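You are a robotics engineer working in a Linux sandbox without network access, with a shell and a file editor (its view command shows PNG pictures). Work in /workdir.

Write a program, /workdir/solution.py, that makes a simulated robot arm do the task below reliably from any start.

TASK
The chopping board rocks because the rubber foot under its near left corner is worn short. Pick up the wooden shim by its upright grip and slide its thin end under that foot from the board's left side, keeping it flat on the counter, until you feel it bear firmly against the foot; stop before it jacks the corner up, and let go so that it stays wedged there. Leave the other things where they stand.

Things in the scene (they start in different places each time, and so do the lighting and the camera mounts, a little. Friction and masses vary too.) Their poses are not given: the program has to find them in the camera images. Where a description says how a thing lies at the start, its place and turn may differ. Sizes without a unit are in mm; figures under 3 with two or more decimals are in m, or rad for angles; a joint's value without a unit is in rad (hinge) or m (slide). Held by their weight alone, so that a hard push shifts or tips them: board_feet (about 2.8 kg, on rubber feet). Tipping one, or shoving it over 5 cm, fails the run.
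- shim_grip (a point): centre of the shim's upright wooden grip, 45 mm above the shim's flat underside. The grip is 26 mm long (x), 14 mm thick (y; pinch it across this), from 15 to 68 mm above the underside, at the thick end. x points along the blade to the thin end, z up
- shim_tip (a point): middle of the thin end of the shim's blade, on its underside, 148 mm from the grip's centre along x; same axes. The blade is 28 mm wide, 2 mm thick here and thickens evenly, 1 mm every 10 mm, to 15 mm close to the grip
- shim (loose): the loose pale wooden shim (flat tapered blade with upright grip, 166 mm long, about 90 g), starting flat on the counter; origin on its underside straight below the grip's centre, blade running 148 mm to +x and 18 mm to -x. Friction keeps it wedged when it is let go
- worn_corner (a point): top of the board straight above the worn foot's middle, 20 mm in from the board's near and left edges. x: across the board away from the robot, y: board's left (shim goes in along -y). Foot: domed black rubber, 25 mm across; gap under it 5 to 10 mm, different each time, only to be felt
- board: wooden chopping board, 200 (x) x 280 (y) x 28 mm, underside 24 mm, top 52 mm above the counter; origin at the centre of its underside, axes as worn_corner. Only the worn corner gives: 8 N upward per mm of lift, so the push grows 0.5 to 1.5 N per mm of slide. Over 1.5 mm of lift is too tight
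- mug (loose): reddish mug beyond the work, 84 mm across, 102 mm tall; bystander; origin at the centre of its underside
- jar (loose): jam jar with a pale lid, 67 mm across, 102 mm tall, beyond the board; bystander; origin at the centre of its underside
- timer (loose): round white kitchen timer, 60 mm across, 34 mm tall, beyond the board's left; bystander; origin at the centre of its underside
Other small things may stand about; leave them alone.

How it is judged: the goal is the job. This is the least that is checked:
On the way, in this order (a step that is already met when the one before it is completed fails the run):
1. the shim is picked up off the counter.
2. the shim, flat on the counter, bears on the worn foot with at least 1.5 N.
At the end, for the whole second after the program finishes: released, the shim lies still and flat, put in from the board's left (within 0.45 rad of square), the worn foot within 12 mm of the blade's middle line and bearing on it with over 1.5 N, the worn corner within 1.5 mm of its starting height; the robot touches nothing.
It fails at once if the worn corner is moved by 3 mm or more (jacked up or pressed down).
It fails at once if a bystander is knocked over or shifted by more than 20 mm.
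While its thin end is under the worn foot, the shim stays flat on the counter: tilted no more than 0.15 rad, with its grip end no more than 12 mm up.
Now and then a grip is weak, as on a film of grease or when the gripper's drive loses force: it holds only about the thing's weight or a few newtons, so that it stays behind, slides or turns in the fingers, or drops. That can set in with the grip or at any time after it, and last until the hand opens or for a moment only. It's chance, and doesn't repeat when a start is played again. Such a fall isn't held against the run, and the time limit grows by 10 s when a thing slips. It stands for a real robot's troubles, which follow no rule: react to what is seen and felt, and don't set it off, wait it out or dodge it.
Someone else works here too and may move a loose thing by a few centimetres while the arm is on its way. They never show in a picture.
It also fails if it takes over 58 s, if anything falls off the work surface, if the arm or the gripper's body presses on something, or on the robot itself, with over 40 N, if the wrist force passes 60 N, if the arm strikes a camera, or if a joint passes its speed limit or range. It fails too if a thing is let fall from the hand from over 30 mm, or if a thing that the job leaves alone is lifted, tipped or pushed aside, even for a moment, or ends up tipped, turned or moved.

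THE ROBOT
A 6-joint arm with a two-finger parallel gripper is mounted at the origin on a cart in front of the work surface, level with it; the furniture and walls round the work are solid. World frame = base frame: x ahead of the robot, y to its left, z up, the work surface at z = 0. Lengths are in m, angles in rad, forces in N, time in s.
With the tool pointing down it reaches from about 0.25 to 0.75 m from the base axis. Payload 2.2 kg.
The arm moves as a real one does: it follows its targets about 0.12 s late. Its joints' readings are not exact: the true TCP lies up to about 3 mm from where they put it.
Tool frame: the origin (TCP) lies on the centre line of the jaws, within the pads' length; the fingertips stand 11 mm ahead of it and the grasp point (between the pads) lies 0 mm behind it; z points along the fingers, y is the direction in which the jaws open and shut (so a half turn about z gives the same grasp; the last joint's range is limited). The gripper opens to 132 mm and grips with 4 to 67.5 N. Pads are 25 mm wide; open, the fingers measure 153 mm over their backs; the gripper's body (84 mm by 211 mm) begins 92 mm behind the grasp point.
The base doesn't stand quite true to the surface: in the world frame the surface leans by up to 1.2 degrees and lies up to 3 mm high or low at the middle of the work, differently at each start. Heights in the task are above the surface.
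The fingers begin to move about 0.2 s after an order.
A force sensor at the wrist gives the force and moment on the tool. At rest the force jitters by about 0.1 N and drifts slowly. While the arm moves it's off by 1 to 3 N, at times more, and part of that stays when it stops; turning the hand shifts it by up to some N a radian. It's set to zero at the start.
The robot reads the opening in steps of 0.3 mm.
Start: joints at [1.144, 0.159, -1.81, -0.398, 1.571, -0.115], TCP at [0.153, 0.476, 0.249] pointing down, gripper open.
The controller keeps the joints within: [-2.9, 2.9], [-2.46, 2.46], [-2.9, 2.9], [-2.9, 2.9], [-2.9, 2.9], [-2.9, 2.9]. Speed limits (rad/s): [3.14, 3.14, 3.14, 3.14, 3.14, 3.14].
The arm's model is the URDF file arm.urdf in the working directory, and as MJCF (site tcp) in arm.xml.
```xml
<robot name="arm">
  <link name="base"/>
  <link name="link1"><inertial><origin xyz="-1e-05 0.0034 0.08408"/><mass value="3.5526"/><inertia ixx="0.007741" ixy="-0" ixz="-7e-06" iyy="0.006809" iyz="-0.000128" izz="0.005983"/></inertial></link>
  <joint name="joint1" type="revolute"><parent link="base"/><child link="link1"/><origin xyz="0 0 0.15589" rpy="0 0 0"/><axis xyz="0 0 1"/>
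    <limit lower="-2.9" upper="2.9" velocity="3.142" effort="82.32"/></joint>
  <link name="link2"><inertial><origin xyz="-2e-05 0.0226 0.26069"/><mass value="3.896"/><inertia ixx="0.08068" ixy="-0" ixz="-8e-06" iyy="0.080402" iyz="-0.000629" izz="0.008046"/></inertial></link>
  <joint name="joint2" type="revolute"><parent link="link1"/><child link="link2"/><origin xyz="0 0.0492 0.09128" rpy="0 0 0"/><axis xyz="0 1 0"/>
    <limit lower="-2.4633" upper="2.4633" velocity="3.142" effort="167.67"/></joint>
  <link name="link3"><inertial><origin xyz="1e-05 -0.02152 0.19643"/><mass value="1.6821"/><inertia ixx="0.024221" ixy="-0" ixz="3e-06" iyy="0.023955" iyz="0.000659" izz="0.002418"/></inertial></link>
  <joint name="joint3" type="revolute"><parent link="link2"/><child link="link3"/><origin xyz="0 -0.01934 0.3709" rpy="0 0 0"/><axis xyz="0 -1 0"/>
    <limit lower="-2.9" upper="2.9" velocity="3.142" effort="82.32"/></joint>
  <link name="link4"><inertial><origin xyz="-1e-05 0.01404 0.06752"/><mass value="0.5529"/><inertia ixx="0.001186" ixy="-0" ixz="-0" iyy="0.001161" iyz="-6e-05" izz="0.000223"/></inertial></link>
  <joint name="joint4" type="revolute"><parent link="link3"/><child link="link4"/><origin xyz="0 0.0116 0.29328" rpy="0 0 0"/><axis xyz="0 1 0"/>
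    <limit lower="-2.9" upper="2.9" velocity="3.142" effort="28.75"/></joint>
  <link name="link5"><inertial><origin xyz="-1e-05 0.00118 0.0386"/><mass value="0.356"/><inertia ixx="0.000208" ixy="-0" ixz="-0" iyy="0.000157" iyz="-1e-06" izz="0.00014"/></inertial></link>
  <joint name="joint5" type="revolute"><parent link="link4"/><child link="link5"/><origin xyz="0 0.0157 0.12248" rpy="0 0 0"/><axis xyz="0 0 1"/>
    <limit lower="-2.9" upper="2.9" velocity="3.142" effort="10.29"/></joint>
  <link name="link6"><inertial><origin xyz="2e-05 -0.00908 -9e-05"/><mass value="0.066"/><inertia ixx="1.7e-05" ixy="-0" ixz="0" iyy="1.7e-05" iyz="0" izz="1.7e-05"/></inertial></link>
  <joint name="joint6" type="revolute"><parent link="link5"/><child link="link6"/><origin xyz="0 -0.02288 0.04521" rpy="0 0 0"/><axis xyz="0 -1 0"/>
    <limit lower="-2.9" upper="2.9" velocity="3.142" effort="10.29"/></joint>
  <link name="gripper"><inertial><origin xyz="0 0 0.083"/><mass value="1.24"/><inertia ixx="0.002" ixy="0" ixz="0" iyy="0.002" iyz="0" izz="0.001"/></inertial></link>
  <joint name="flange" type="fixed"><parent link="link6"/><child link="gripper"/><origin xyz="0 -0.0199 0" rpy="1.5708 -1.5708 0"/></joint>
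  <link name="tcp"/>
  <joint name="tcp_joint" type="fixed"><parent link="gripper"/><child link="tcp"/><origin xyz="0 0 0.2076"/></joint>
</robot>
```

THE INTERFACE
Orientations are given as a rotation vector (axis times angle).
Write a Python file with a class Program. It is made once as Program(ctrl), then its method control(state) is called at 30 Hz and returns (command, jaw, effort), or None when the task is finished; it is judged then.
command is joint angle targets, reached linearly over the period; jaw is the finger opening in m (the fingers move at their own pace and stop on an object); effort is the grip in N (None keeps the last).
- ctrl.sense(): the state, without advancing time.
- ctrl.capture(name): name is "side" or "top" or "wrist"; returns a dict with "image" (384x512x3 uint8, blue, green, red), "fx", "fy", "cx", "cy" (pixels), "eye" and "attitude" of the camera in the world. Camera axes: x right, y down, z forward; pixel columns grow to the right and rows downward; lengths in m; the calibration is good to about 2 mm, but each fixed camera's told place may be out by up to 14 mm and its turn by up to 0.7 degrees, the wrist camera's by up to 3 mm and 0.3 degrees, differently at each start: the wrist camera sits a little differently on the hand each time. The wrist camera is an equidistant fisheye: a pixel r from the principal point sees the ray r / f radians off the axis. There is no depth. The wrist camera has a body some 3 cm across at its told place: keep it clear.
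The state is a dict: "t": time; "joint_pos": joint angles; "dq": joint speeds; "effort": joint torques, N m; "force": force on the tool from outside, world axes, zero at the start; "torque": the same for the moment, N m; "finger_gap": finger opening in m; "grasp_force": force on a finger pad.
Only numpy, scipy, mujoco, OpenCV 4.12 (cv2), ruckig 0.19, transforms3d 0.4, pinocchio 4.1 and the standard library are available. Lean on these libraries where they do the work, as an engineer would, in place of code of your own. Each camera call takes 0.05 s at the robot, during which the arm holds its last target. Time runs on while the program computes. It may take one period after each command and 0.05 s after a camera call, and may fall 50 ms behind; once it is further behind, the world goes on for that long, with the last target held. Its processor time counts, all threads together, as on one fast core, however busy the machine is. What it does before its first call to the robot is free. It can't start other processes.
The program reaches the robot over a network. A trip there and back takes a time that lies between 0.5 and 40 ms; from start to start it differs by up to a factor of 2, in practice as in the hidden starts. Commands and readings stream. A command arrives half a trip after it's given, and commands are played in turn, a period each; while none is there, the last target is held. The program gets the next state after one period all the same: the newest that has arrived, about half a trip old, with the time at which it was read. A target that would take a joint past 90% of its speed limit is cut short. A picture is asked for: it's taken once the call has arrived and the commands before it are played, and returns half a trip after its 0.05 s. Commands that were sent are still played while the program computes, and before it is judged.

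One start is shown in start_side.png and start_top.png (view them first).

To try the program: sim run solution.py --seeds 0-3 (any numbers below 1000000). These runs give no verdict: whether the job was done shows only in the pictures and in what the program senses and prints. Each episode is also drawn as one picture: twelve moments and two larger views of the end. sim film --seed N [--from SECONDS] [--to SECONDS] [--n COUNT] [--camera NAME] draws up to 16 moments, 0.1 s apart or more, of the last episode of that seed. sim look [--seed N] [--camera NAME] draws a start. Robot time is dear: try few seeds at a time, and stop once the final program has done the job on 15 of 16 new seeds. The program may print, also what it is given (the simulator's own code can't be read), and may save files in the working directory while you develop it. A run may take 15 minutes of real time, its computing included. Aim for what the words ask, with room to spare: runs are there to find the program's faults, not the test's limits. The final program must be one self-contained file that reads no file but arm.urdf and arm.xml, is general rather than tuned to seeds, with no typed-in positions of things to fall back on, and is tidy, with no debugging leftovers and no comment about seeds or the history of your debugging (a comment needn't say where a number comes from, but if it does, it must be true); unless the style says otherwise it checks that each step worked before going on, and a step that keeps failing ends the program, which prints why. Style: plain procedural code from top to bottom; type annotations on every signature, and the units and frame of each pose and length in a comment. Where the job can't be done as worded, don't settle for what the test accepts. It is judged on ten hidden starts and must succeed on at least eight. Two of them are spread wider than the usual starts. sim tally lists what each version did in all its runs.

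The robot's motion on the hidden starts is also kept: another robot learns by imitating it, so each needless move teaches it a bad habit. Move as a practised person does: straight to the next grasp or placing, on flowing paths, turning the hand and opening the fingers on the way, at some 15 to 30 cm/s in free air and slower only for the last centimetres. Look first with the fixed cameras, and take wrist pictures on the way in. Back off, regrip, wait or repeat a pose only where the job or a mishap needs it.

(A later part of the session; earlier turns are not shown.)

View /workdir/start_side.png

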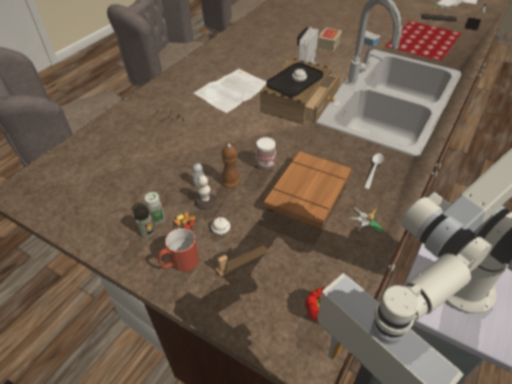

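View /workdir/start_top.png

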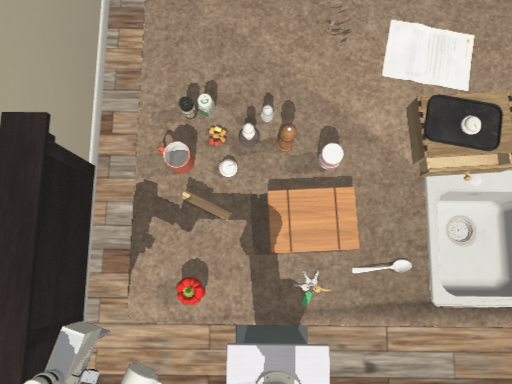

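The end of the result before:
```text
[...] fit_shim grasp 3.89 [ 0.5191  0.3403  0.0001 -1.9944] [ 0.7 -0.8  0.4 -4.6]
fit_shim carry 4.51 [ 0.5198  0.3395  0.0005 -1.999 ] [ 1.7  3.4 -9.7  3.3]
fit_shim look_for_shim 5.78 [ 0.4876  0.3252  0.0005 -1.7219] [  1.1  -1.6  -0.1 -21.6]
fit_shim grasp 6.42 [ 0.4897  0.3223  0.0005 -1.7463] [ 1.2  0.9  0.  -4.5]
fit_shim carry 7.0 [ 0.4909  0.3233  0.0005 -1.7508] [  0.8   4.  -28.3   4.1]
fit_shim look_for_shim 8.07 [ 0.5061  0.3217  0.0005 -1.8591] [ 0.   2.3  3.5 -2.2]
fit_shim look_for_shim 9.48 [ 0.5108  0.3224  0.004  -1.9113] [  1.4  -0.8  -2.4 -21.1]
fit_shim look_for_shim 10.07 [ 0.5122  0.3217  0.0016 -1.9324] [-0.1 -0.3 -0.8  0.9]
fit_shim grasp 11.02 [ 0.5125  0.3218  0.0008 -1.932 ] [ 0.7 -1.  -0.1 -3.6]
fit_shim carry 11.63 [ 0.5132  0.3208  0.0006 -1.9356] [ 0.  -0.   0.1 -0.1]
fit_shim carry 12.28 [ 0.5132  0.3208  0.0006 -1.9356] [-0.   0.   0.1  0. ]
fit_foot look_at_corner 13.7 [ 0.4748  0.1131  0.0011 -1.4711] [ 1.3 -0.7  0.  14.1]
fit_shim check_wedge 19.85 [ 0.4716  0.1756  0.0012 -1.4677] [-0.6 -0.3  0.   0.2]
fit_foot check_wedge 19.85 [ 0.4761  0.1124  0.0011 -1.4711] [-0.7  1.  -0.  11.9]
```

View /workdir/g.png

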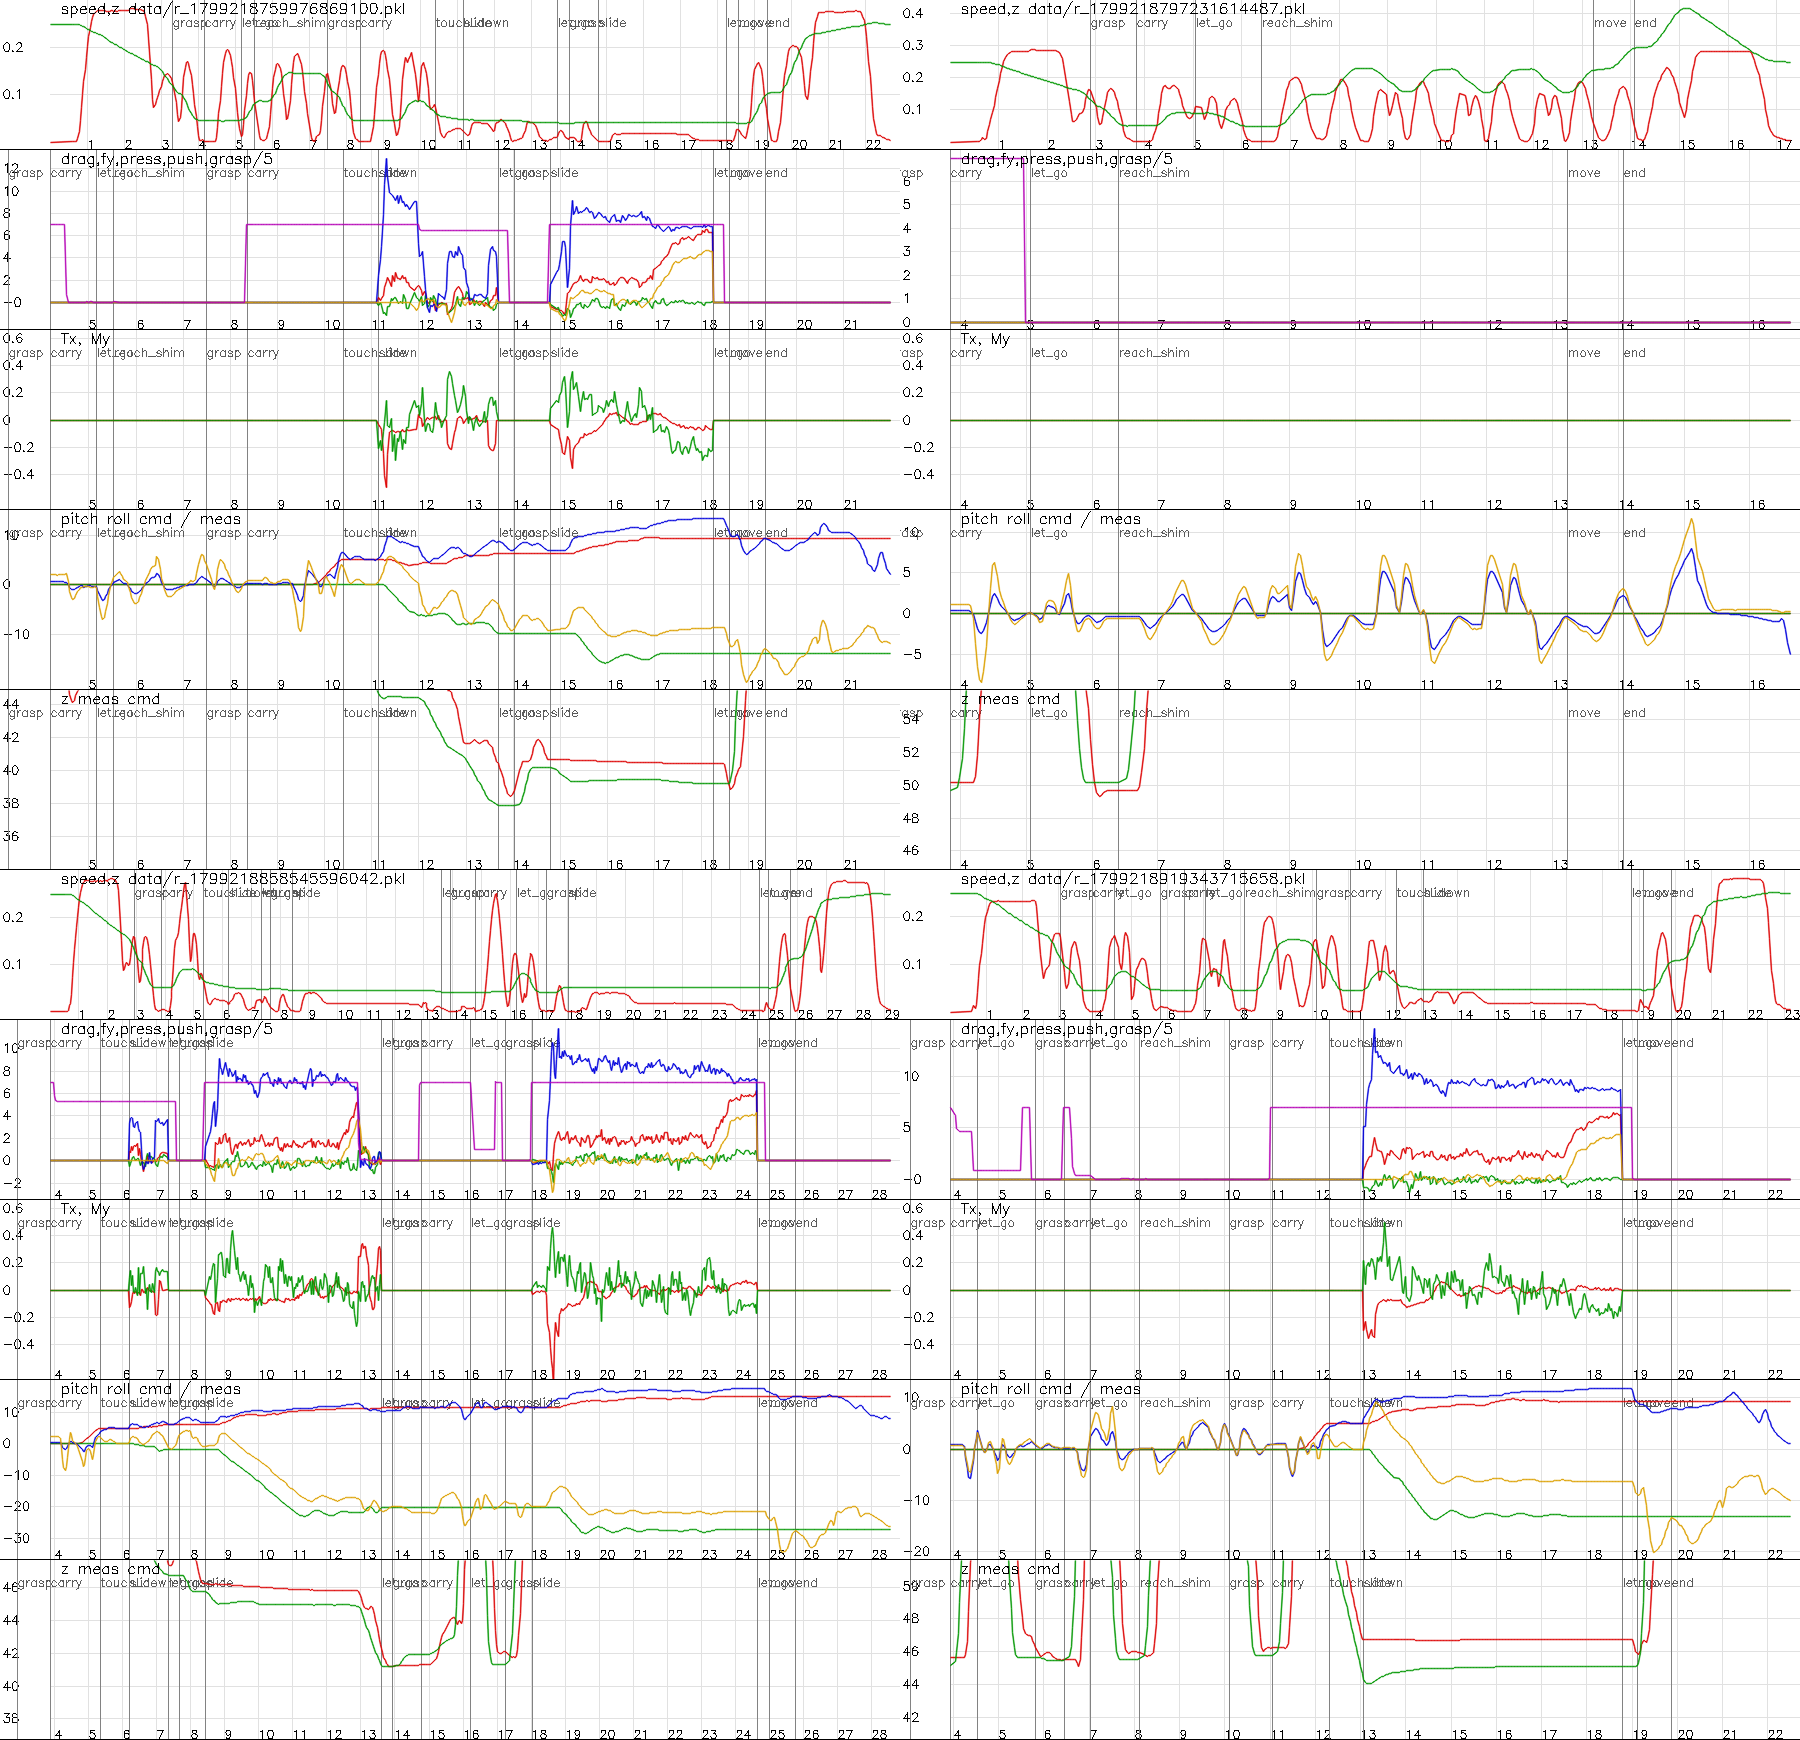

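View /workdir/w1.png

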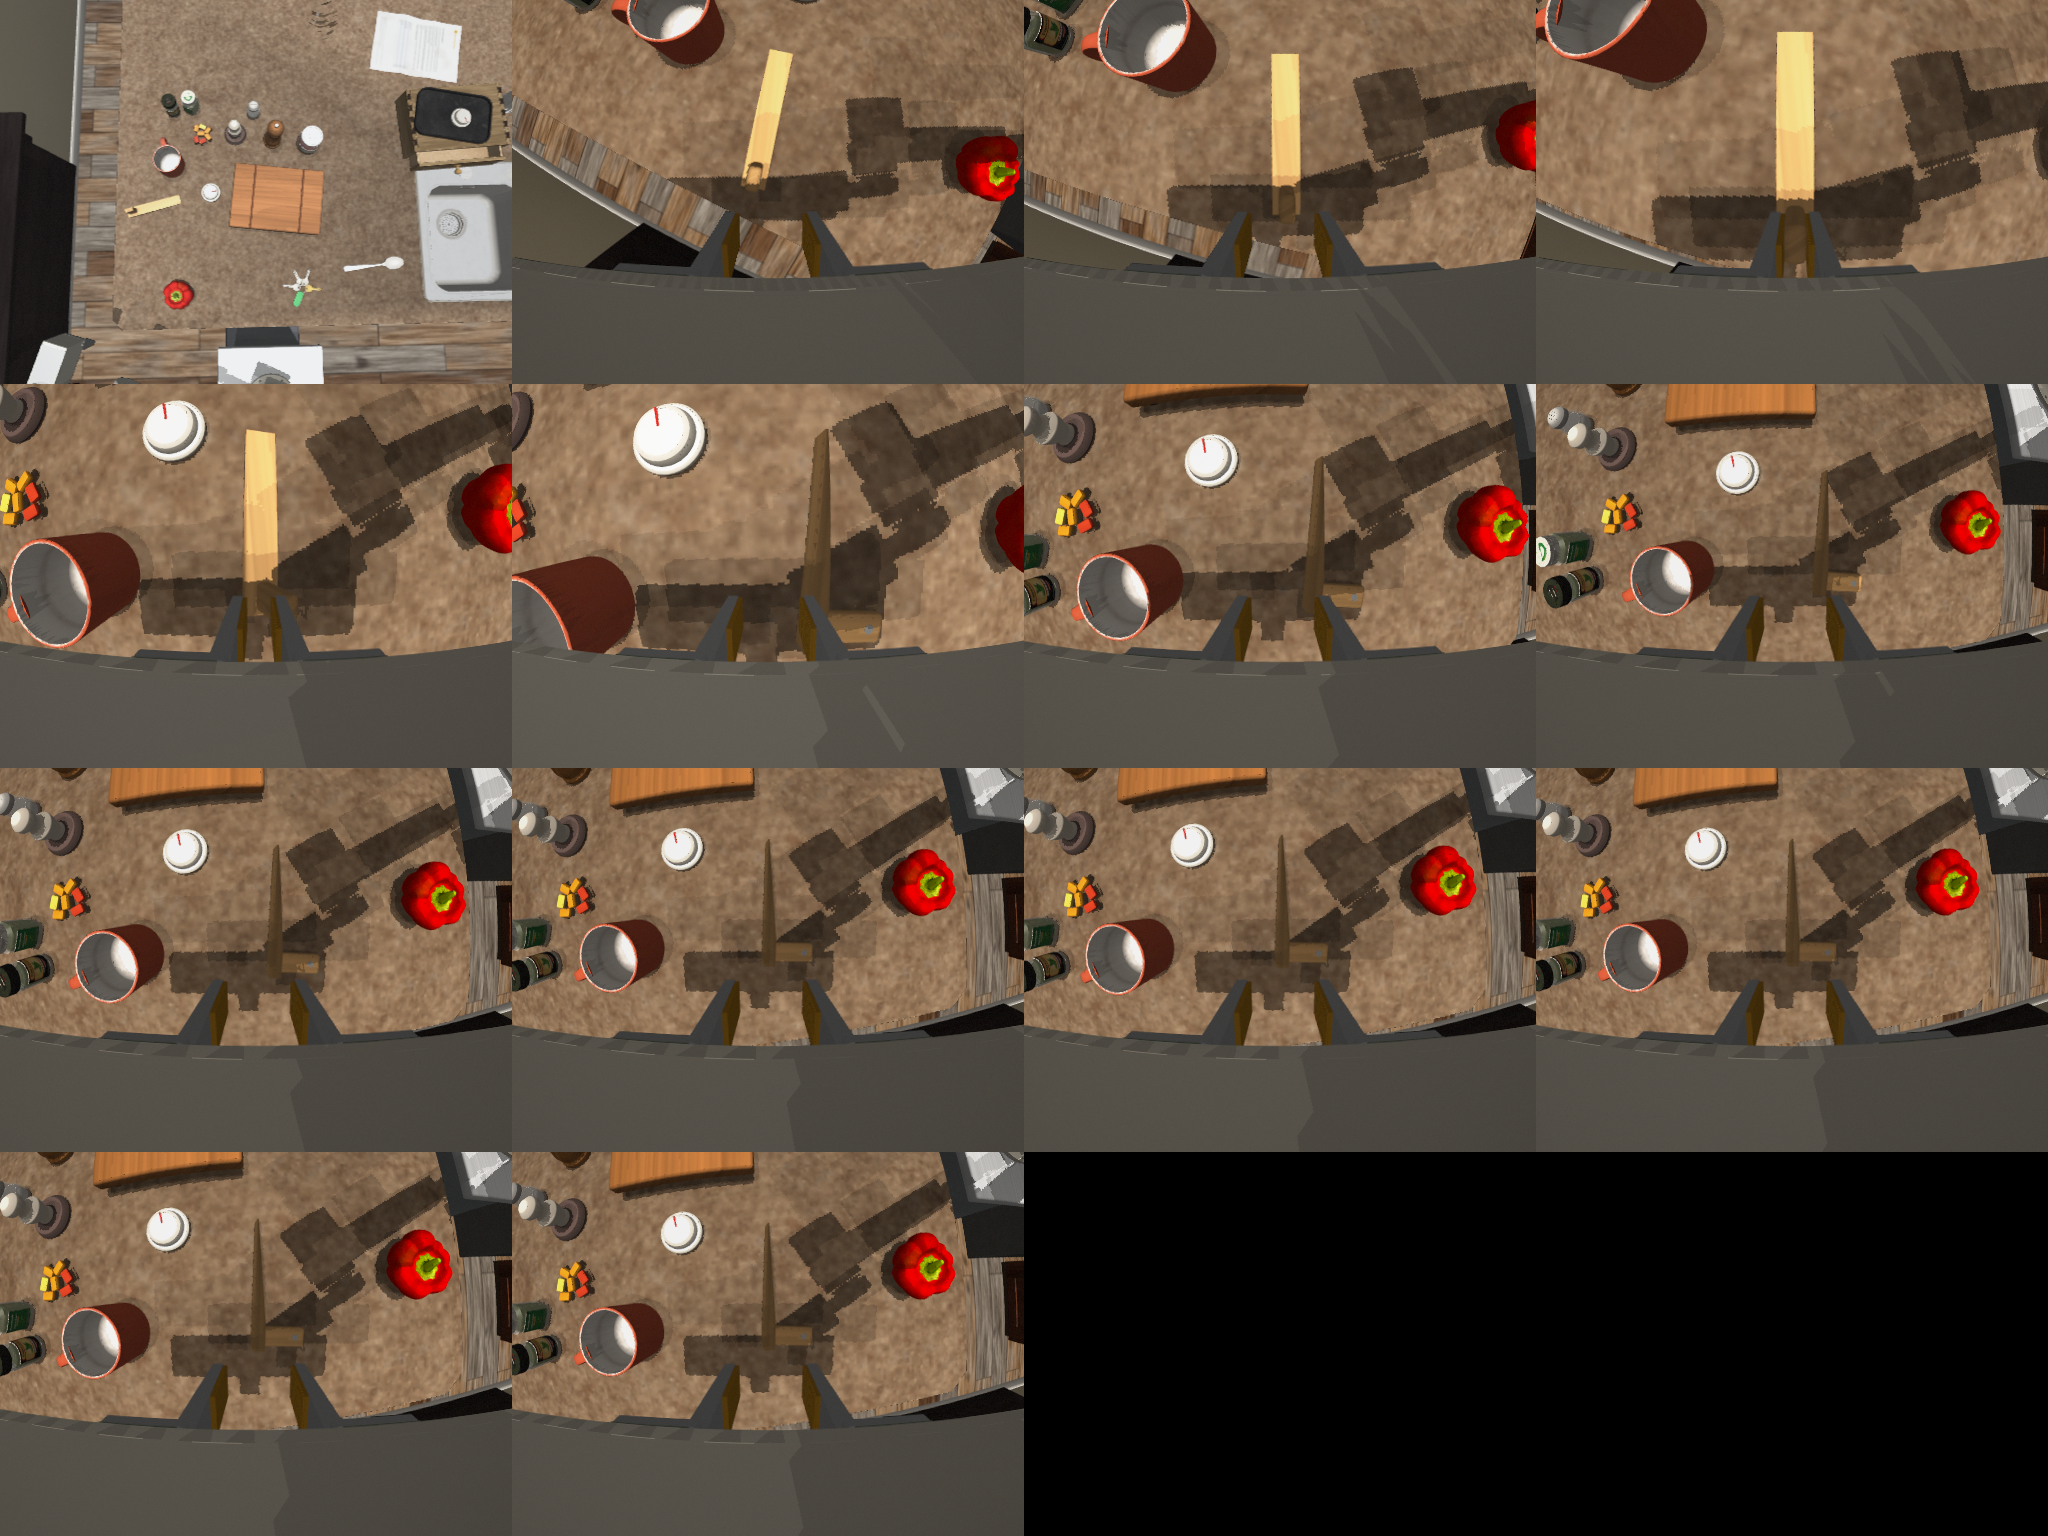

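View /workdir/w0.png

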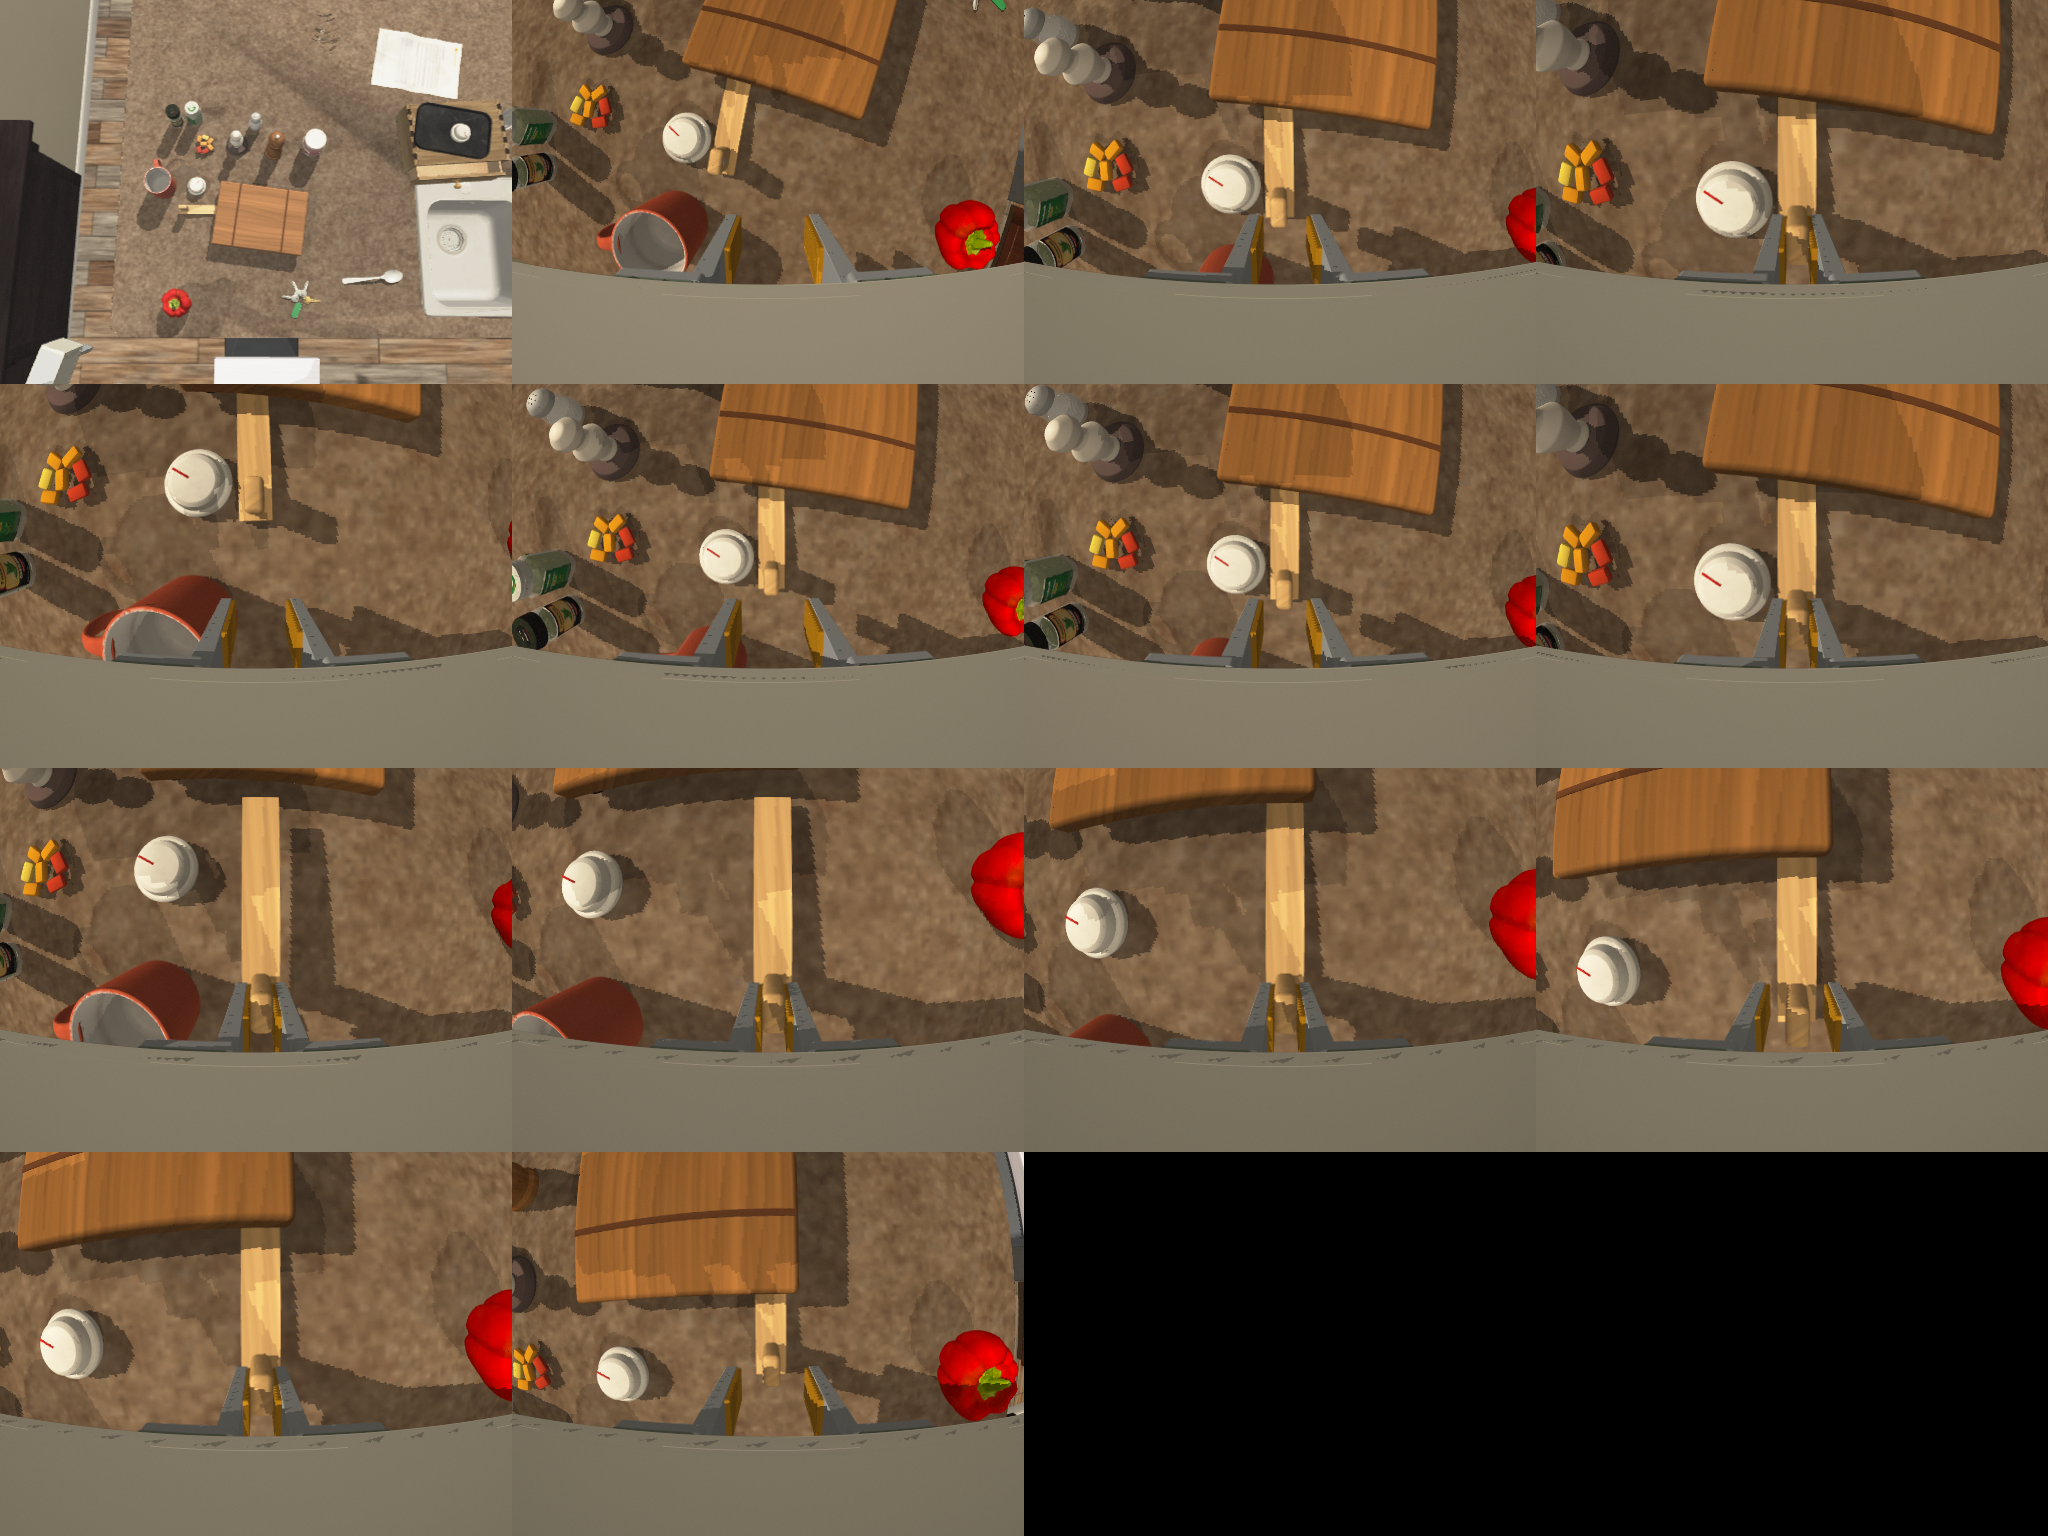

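```bash
cd /workdir; python3 - <<'E'
exec(open('ed.py').read())
rep("GRIP_Z, GRIP_TOP_Z, GRIP_HALF_LENGTH, GRIP_THICKNESS = 0.045, 0.068, 0.013, 0.014","GRIP_TOP_Z, GRIP_HALF_LENGTH, GRIP_THICKNESS = 0.068, 0.013, 0.014\nGRASP_Z = 0.040                 # of the TCP as it pinches the grip")
s=s.replace("GRIP_Z","GRASP_Z")
rep("""# Free motion: TCP heights above the counter and clearances, m.
LOOK_HIGH, LOOK_LOW = 0.145, 0.100
LIFT = 0.040
""","""# Free motion: heights above the counter and clearances, m.
LOOK_HIGH, LOOK_LOW = 0.145, 0.100  # of the TCP, for wrist pictures
LIFT = 0.038                    # of the shim as it is picked up
CARRY = 0.020                   # low enough that, if it slips, the fingers keep it upright
""")
rep("    outline = outline[np.any(points[:, :2] < -FOOT_INSET - 0.010, axis=1)]","    outline = outline[np.any(points[:, :2] + FOOT_INSET < (-0.010, -0.035), axis=1)]")
rep("""        raise Mishap("the shim came out of the fingers")
""","""        raise Mishap("the shim came out of the fingers")
    if arm.holding and arm.state["grasp_force"] < 0.9 * FIRM_GRIP:
        raise Mishap("the grip has gone weak")
""")
block("def hold(","def aim(",'''def hold(arm: Arm) -> Motion:
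    """Brake to rest, or stay at rest for one period."""
    yield from drive(arm, np.zeros(6))
    while np.abs(arm.plan.current_velocity).max() > 0.01:
        yield from drive(arm, np.zeros(6))


''')
s=s.replace("hold(arm, PERIOD)","hold(arm)")
rep("    lifted: bool = False\n","    tare: Optional[np.ndarray] = None        # wrench with the shim in the air (N, N m)\n")
rep("    scene.lifted = True\n","")
i=s.index("def lined_up");j=s.index("def landing_pose");lu=s[i:j];s=s[:i]+s[j:]
rep("def survey",lu+"def survey")
rep("    rough = search_shim(picture, scene.shim, 0.06, 0.5)\n","""    guided = lined_up(scene) and tip_at_foot(scene.foot, scene.shim)[0] > 0
    rough = search_shim(picture, scene.shim, 0.06, 0.0 if guided else 0.5)
""")
block("def grasp(","def check_grasp",'''def look_in_hand(arm: Arm, scene: Scene) -> None:
    """See how the shim, lying on the counter, sits in the fingers of the resting hand."""
    scene.grasp_view = look(arm, "wrist")
    hand = hand_pose(arm)
    place_foot(scene, scene.grasp_view)
    guess = np.array([*hand[:2], scene.shim[2], hand[3]])
    shim = fit_shim(scene.grasp_view, guess, scene.foot, 0.003, 0.01)
    if shim is None or np.hypot(*(shim - guess)[:2]) > 0.008:
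        raise Mishap("the shim doesn't sit in the fingers")
    scene.shim, scene.in_hand, arm.holding = shim, relative(hand, shim), True


def grasp(arm: Arm, scene: Scene) -> Motion:
    """Pinch the shim's grip."""
    yield from move(arm, compose(scene.shim, (0, 0, GRASP_Z, 0)), early=0.15)
    arm.jaw, arm.effort = 0.0, FIRM_GRIP
    yield from follow(arm)
    for _ in range(round(1.0 / PERIOD)):
        yield from hold(arm)
        if arm.state["finger_gap"] < GRIP_THICKNESS + 0.001:
            break
    yield from hold(arm)
    if abs(arm.state["finger_gap"] - GRIP_THICKNESS) > 0.002:
        raise Mishap("the fingers didn't close on the grip")
    look_in_hand(arm, scene)


''')
block("    low, high = 0.035","    left = np.append",'''    far_foot = BOARD_SIZE[0] - 2 * FOOT_INSET  # m; these are all y in the foot frame
    if not 0.02 < side < far_foot:
        return straight
    low, high = min(side, 0.035), max(side, far_foot - 0.035)
''')
rep("for veer in (0, -0.02, 0.02, -0.04, 0.04, -0.06, 0.06)]\n    return max(ends, key=lambda end: min(room_along(scene, end[None]), CLEARANCE + 0.01))",
"for veer in (0, -0.02, 0.02, -0.04, 0.04, -0.06, 0.06)]\n    return max(ends, key=lambda end: min(\n        room_along(scene, np.linspace(start, end, 9)[5:]), CLEARANCE))")
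block("def cross_to",'    picture = look(arm, "wrist")\n    check_grasp','''def carry(arm: Arm, scene: Scene) -> Motion:
    """Lift the shim and bring it just above the counter, in line with the foot."""
    if tip_at_foot(scene.foot, scene.shim)[0] > LANDING_DEPTH + 0.004:
        yield from move(arm, drawn_back(scene, planned_pose(arm)))
        for _ in range(5):  # the arm follows late
            yield from hold(arm)
        look_in_hand(arm, scene)
    scene.bite = None
    start, end = planned_pose(arm), landing_pose(scene, CARRY)
    detour = plan_detour(scene, start, end)

    # Straight up until clear of the counter, then across while still rising.
    aim(arm, start + (0, 0, LIFT, 0))
    for _ in range(5):
        yield from step(arm)
    aim(arm, (end if detour is None else detour) + (0, 0, LIFT - CARRY, 0))
    arm.plan.per_dof_synchronization = [
        Synchronization.No if axis == 2 else Synchronization.Phase for axis in range(6)]
    while planned_pose(arm)[2] < arm.plan.target_position[2] - 0.002:
        yield from step(arm)
    if detour is not None:
        yield from move(arm, detour, early=0.25)
    yield from move(arm, end, early=0.35)
''')
block("def touch_down","    readings = []",'''def touch_down(arm: Arm, scene: Scene) -> Motion:
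    """Lower the shim until the counter is felt; the readings in the air give the tare."""
''')
rep("    return np.median(readings[-12:-1], axis=0)\n","    scene.tare = np.median(readings[-12:-1], axis=0)\n    scene.foot[2] = held_shim(scene, hand_pose(arm))[2]\n")
rep("def slide(arm: Arm, scene: Scene, tare: np.ndarray)","def slide(arm: Arm, scene: Scene)")
rep("    scene.foot[2] = first[2]\n","")
rep("next_look = -0.008","next_look = -0.004")
rep("wrench(arm, scene) - tare","wrench(arm, scene) - scene.tare")
rep("if len(rows) > 20 and rows[-20:, 2].max() < PRESS[0] / 2:","if len(rows) > 30 and rows[-30:, 2].max() < 0.8 * PRESS[0]:")
block("        if scene.bite is None and push > BITE_PUSH","        if drag > 20",'''        if scene.bite is None and push > BITE_PUSH and depth > FEEL_DEPTH:
            scene.bite = depth
        past = 0.0 if scene.bite is None else depth - scene.bite
        if scene.bite is not None:
            if push > FULL_PUSH or (past > WEDGE_TRAVEL and push > FIRM_PUSH):
                scene.push = push
                return
            if travel > 0.003 and (push < BITE_PUSH / 2 or past > 2 * WEDGE_TRAVEL):
                scene.bite = None  # that wasn't the foot
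        if depth > MAX_DEPTH:
            raise Mishap("the foot isn't felt")
''')
block("def let_go","def check_wedge",'''def let_go(arm: Arm, scene: Scene) -> Motion:
    """Open the fingers; a shim that may be in the air is first put back down."""
    if arm.holding:
        arm.holding = False
        level = scene.foot[2] if scene.sliding else scene.shim[2]  # m, the counter's height
        if not scene.sliding:
            yield from hold(arm)
            hand = planned_pose(arm)
            drop = held_shim(scene, hand)[2] - level
            if drop > 0.002 and arm.state["finger_gap"] > GRIP_THICKNESS - 0.004:
                arm.effort = LOOSE_GRIP  # lets a slipped shim settle in the fingers
                yield from move(arm, hand - (0, 0, drop, 0))
        scene.shim = held_shim(scene, hand_pose(arm))
        scene.shim[2] = level
    arm.jaw = JAW_OPEN
    for _ in range(round(1.0 / PERIOD)):
        if arm.state["finger_gap"] > JAW_NARROW - 0.002:
            break
        yield from hold(arm)
    arm.pressing = scene.sliding = False


''')
rep("            tare = wrench(arm, scene)\n","")
rep("if not (scene.lifted and lined_up(scene)):","if scene.tare is None or not lined_up(scene):")
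rep("tare = yield from touch_down","yield from touch_down");rep("slide(arm, scene, tare)","slide(arm, scene)")
rep("MAX_ATTEMPTS = 5","MAX_ATTEMPTS = 7")
save()
E
sed -i 's/yield from hold(arm,.5)/[(yield from hold(arm)) for _ in ()]/' liftprobe.py; python3 - <<'E'
s=open('/workdir/liftprobe.py').read()
s=s.replace(";[(yield from hold(arm)) for _ in ()]","\n    for _ in range(15): yield from hold(arm)")
open('/workdir/liftprobe.py','w').write(s)
E
mk(){ (cat solution.py liftprobe.py harness.py inject.py; echo "TRIG=lambda s,ph:$2;DUR=$3;JAW=$4;EFF=$5") > inj_$1.py; }
mk a "s.sc.bite is not None" 9 0.0146 35; mk b "s.n>20" 0.25 0.017 35
sim run inj_a.py --seeds 6,141; sim run inj_b.py --seeds 7,134;  python3 pr.py 4 v; python3 lift.py 4; python3 df.py; sim tally | tail -3
```

View /workdir/g.png

```text
seed 6: ran (19.76 s, 0.07 s of it while the program computed)
  peaks (forces smoothed over 0.04 s; joint_speed as a share of its limit): {'wrist_N': 16.61, 'joint_speed': 0.39}
  printed:
    inject at 10.975
    At 11.2 s: the grip has gone weak.
    Done: the shim is wedged, with 4.0 N of push at the foot.
    data/r_1799219164568501416.pkl mu 0.18 bite 85.0 end 90.9 miss 1.5 yaw 0.010 seen depth 92.0 foot [ 0.431   0.0346  0.007  -1.6142] start [ 0.5658  0.2782  0.     -1.4142] prior err [array([0.0788, 1.2151])] pics 10 mingrasp 35 inhand [-0.0012 -0.0013 -0.0409  0.0181]
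seed 141: ran (20.85 s, 0.07 s of it while the program computed)
  peaks (forces smoothed over 0.04 s; joint_speed as a share of its limit): {'wrist_N': 15.73, 'joint_speed': 0.45}; upsets: ['shim was moved 33 mm at 2.2 s']
  printed:
    inject at 10.975
    At 11.2 s: the grip has gone weak.
    Done: the shim is wedged, with 4.1 N of push at the foot.
    data/r_1799219165245514121.pkl mu 0.21 bite 62.5 end 68.5 miss 1.3 yaw 0.014 seen depth 69.4 foot [ 0.5086  0.1505  0.006  -1.7024] start [ 0.6275  0.2426  0.     -1.5524] prior err [array([ 2.8442, -1.2474])] pics 11 mingrasp 35 inhand [-0.0013 -0.0009 -0.0406  0.006 ]
seed 6 drawn, picture: /workdir/pics/film_22_6.png
seed 141 drawn, picture: /workdir/pics/film_22_141.png
2 run
seed 7: ran (19.38 s)
  peaks (forces smoothed over 0.04 s; joint_speed as a share of its limit): {'wrist_N': 12.1, 'joint_speed': 0.42}
  printed:
    inject at 4.5917
    At 4.9 s: the grip has gone weak.
    Done: the shim is wedged, with 5.6 N of push at the foot.
    data/r_1799219197228942817.pkl mu 0.23 bite 50.4 end 56.4 miss 2.3 yaw 0.004 seen depth 58.6 foot [ 0.5347  0.0966  0.0021 -1.6749] start [ 0.5688  0.4183  0.     -1.2749] prior err [array([ 1.2021, -0.8964])] pics 10 mingrasp 35 inhand [-0.0007  0.0009 -0.0392  0.0011]
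seed 134: ran (21.55 s, 0.08 s of it while the program computed)
  peaks (forces smoothed over 0.04 s; joint_speed as a share of its limit): {'wrist_N': 14.89, 'joint_speed': 0.52}; upsets: ['shim was moved 31 mm at 2.1 s']
  printed:
    inject at 4.8583
    At 5.1 s: the grip has gone weak.
    Done: the shim is wedged, with 4.6 N of push at the foot.
    data/r_1799219208952360642.pkl mu 0.19 bite 49.7 end 55.7 miss 2.7 yaw 0.009 seen depth 57.6 foot [ 0.4362 -0.0515 -0.0016 -1.4648] start [ 0.5657  0.3735  0.     -1.9148] prior err [array([ 2.6555, -1.0564])] pics 12 mingrasp 35 inhand [ 0.0015  0.0023 -0.0404 -0.0083]
seed 7 drawn, picture: /workdir/pics/film_24_7.png
seed 134 drawn, picture: /workdir/pics/film_24_134.png
2 run
fit_shim look_for_shim 2.42 [ 0.5658  0.2782  0.     -1.4142] [-0.7 -0.7  5.8 -4.7]
fit_shim look_for_shim 2.96 [ 0.5651  0.2775  0.0058 -1.419 ] [-0.2 -0.2  0.1  2.2]
fit_shim look_in_hand 3.9 [ 0.5661  0.2768  0.0059 -1.4191] [-1.1  1.1 -0.9  4.8]
fit_shim carry 4.78 [ 0.565   0.2778  0.005  -1.4143] [ 0.1 -0.  -0.2 -0.4]
fit_shim carry 5.28 [ 0.565   0.2778  0.005  -1.4143] [ 0.   0.1 -0.2  0.3]
fit_foot look_at_corner 6.79 [ 0.4317  0.0326  0.007  -1.6142] [0.1 1.2 0.  0.8]
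fit_shim look_for_shim 11.51 [ 0.4358  0.0915  0.007  -1.6128] [-0.5  1.3  0.   2.4]
fit_shim look_in_hand 12.16 [ 0.4354  0.0917  0.007  -1.6118] [-1.3  1.3 -0.  18.1]
fit_shim check_wedge 14.47 [ 0.4342  0.0907  0.007  -1.5938] [  0.2  -0.2   0.  -10.1]
fit_foot check_wedge 14.47 [ 0.4318  0.0338  0.007  -1.6142] [-0.7  0.8 -0.  -0.3]
fit_shim look_for_shim 2.61 [ 0.6275  0.2426  0.     -1.5524] [  1.8   1.2   0.  -19.7]
fit_shim look_for_shim 3.29 [ 0.6273  0.2459  0.     -1.5721] [ 1.3 -1.5  0.   8.4]
fit_shim look_in_hand 4.17 [ 0.6295  0.2443  0.0001 -1.5646] [-0.8  0.5  0.   4.9]
fit_shim look_in_hand 5.28 [ 0.5733  0.3282  0.0001 -1.5663] [-0.5 -1.5  5.3  2.4]
fit_shim carry 6.0 [ 0.5728  0.3267  0.0054 -1.5638] [ 0.1  0.3 -0.8 -0.5]
fit_shim carry 6.52 [ 0.5728  0.3267  0.0054 -1.5638] [ 0.   0.2 -0.6 -0.5]
fit_foot look_at_corner 7.99 [ 0.5062  0.151   0.006  -1.7024] [ 2.8 -1.2  0.   3.1]
fit_shim look_for_shim 11.51 [ 0.521   0.2292  0.006  -1.701 ] [-0.4  1.5  0.   3. ]
fit_shim look_in_hand 12.22 [ 0.521   0.2293  0.0061 -1.6999] [-0.8  1.4  0.   6. ]
fit_shim check_wedge 15.67 [ 0.5191  0.2286  0.006  -1.6849] [ 0.1 -0.2  0.  -3.5]
fit_foot check_wedge 15.67 [ 0.5091  0.1498  0.006  -1.7024] [-0.4  0.7  0.   3. ]
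fit_shim look_for_shim 2.31 [ 0.5688  0.4183  0.     -1.2749] [  1.2   0.4   4.6 -22.4]
fit_shim look_for_shim 2.86 [ 0.5701  0.4187  0.0046 -1.2972] [ 0.2 -0.5  0.   0.7]
fit_shim look_in_hand 3.81 [ 0.5706  0.4185  0.0046 -1.2967] [ 1.  -0.1  0.2 -0.1]
fit_shim look_for_shim 5.86 [ 0.5703  0.3477  0.0048 -1.6546] [ 0.2 -0.2 -1.6  2.6]
fit_shim look_in_hand 6.54 [ 0.5704  0.3468  0.0032 -1.6532] [0.9 0.6 0.3 1.1]
fit_shim carry 7.26 [ 0.5713  0.3474  0.0035 -1.652 ] [-0.  -0.1  0.   0. ]
fit_shim carry 7.77 [ 0.5713  0.3474  0.0035 -1.652 ] [ 0.  -0.  -0.1 -0. ]
fit_foot look_at_corner 9.42 [ 0.5342  0.0964  0.0021 -1.6749] [ 1.2 -0.9 -0.  -0.1]
fit_shim check_wedge 14.03 [ 0.546   0.1863  0.0021 -1.6717] [-0.1 -1.   0.   0.7]
fit_foot check_wedge 14.03 [ 0.5354  0.0955  0.0021 -1.6749] [-0.7  1.1  0.   0.3]
fit_shim look_for_shim 2.44 [ 0.5657  0.3735  0.     -1.9148] [-1.1  1.1  1.2  6.6]
fit_shim look_for_shim 3.12 [ 0.5646  0.3745  0.0012 -1.9082] [-1.9  0.1 -1.4  8.7]
fit_shim look_in_hand 4.08 [ 0.5635  0.3748 -0.0002 -1.9003] [ 2.  -0.6  0.5 -4.4]
fit_shim look_for_shim 5.83 [ 0.4774  0.2573  0.0003 -1.6118] [ 0.8  1.3  2.  -0.4]
fit_shim look_for_shim 7.21 [ 0.4782  0.2586  0.0023 -1.6122] [ 0.2 -0.7 -2.5  0.5]
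fit_shim look_for_shim 7.79 [ 0.4784  0.2579 -0.0002 -1.6116] [-0.  -0.  -0.9  0.3]
fit_shim look_in_hand 8.74 [ 0.4785  0.2591 -0.0011 -1.6093] [ 2.2 -1.6  0.2 -8.3]
fit_shim carry 9.62 [ 0.4807  0.2575 -0.0008 -1.6176] [0.  0.  0.  0.1]
fit_shim carry 10.12 [ 0.4807  0.2575 -0.0008 -1.6176] [ 0.   0.  -0.   0.3]
fit_foot look_at_corner 11.73 [ 0.434  -0.0517 -0.0016 -1.4648] [ 2.7 -1.1  0.   5.3]
fit_shim check_wedge 16.14 [ 0.4292  0.0392 -0.0016 -1.4641] [-0.6 -0.6  0.   8.4]
fit_foot check_wedge 16.14 [ 0.4367 -0.0528 -0.0016 -1.4648] [-0.5  1.3  0.   3.7]
68501416.pkl dx dy turn lift (mm) [0.11 0.12 0.02 0.84]
45514121.pkl dx dy turn lift (mm) [ 0.1   0.13 -0.02  0.61]
28942817.pkl dx dy turn lift (mm) [ 0.1   0.16 -0.    0.82]
52360642.pkl dx dy turn lift (mm) [0.13 0.16 0.04 0.61]
version 10, inj_a.py: 2 runs, on seeds 6,141; peak wrist force 17 N, highest fall 0 mm, largest shift of a thing to be left alone 0 mm
version 11, inj_b.py: 2 runs, on seeds 7,134; peak wrist force 15 N, highest fall 19 mm, largest shift of a thing to be left alone 0 mm
The program as it stands hasn't run.
```

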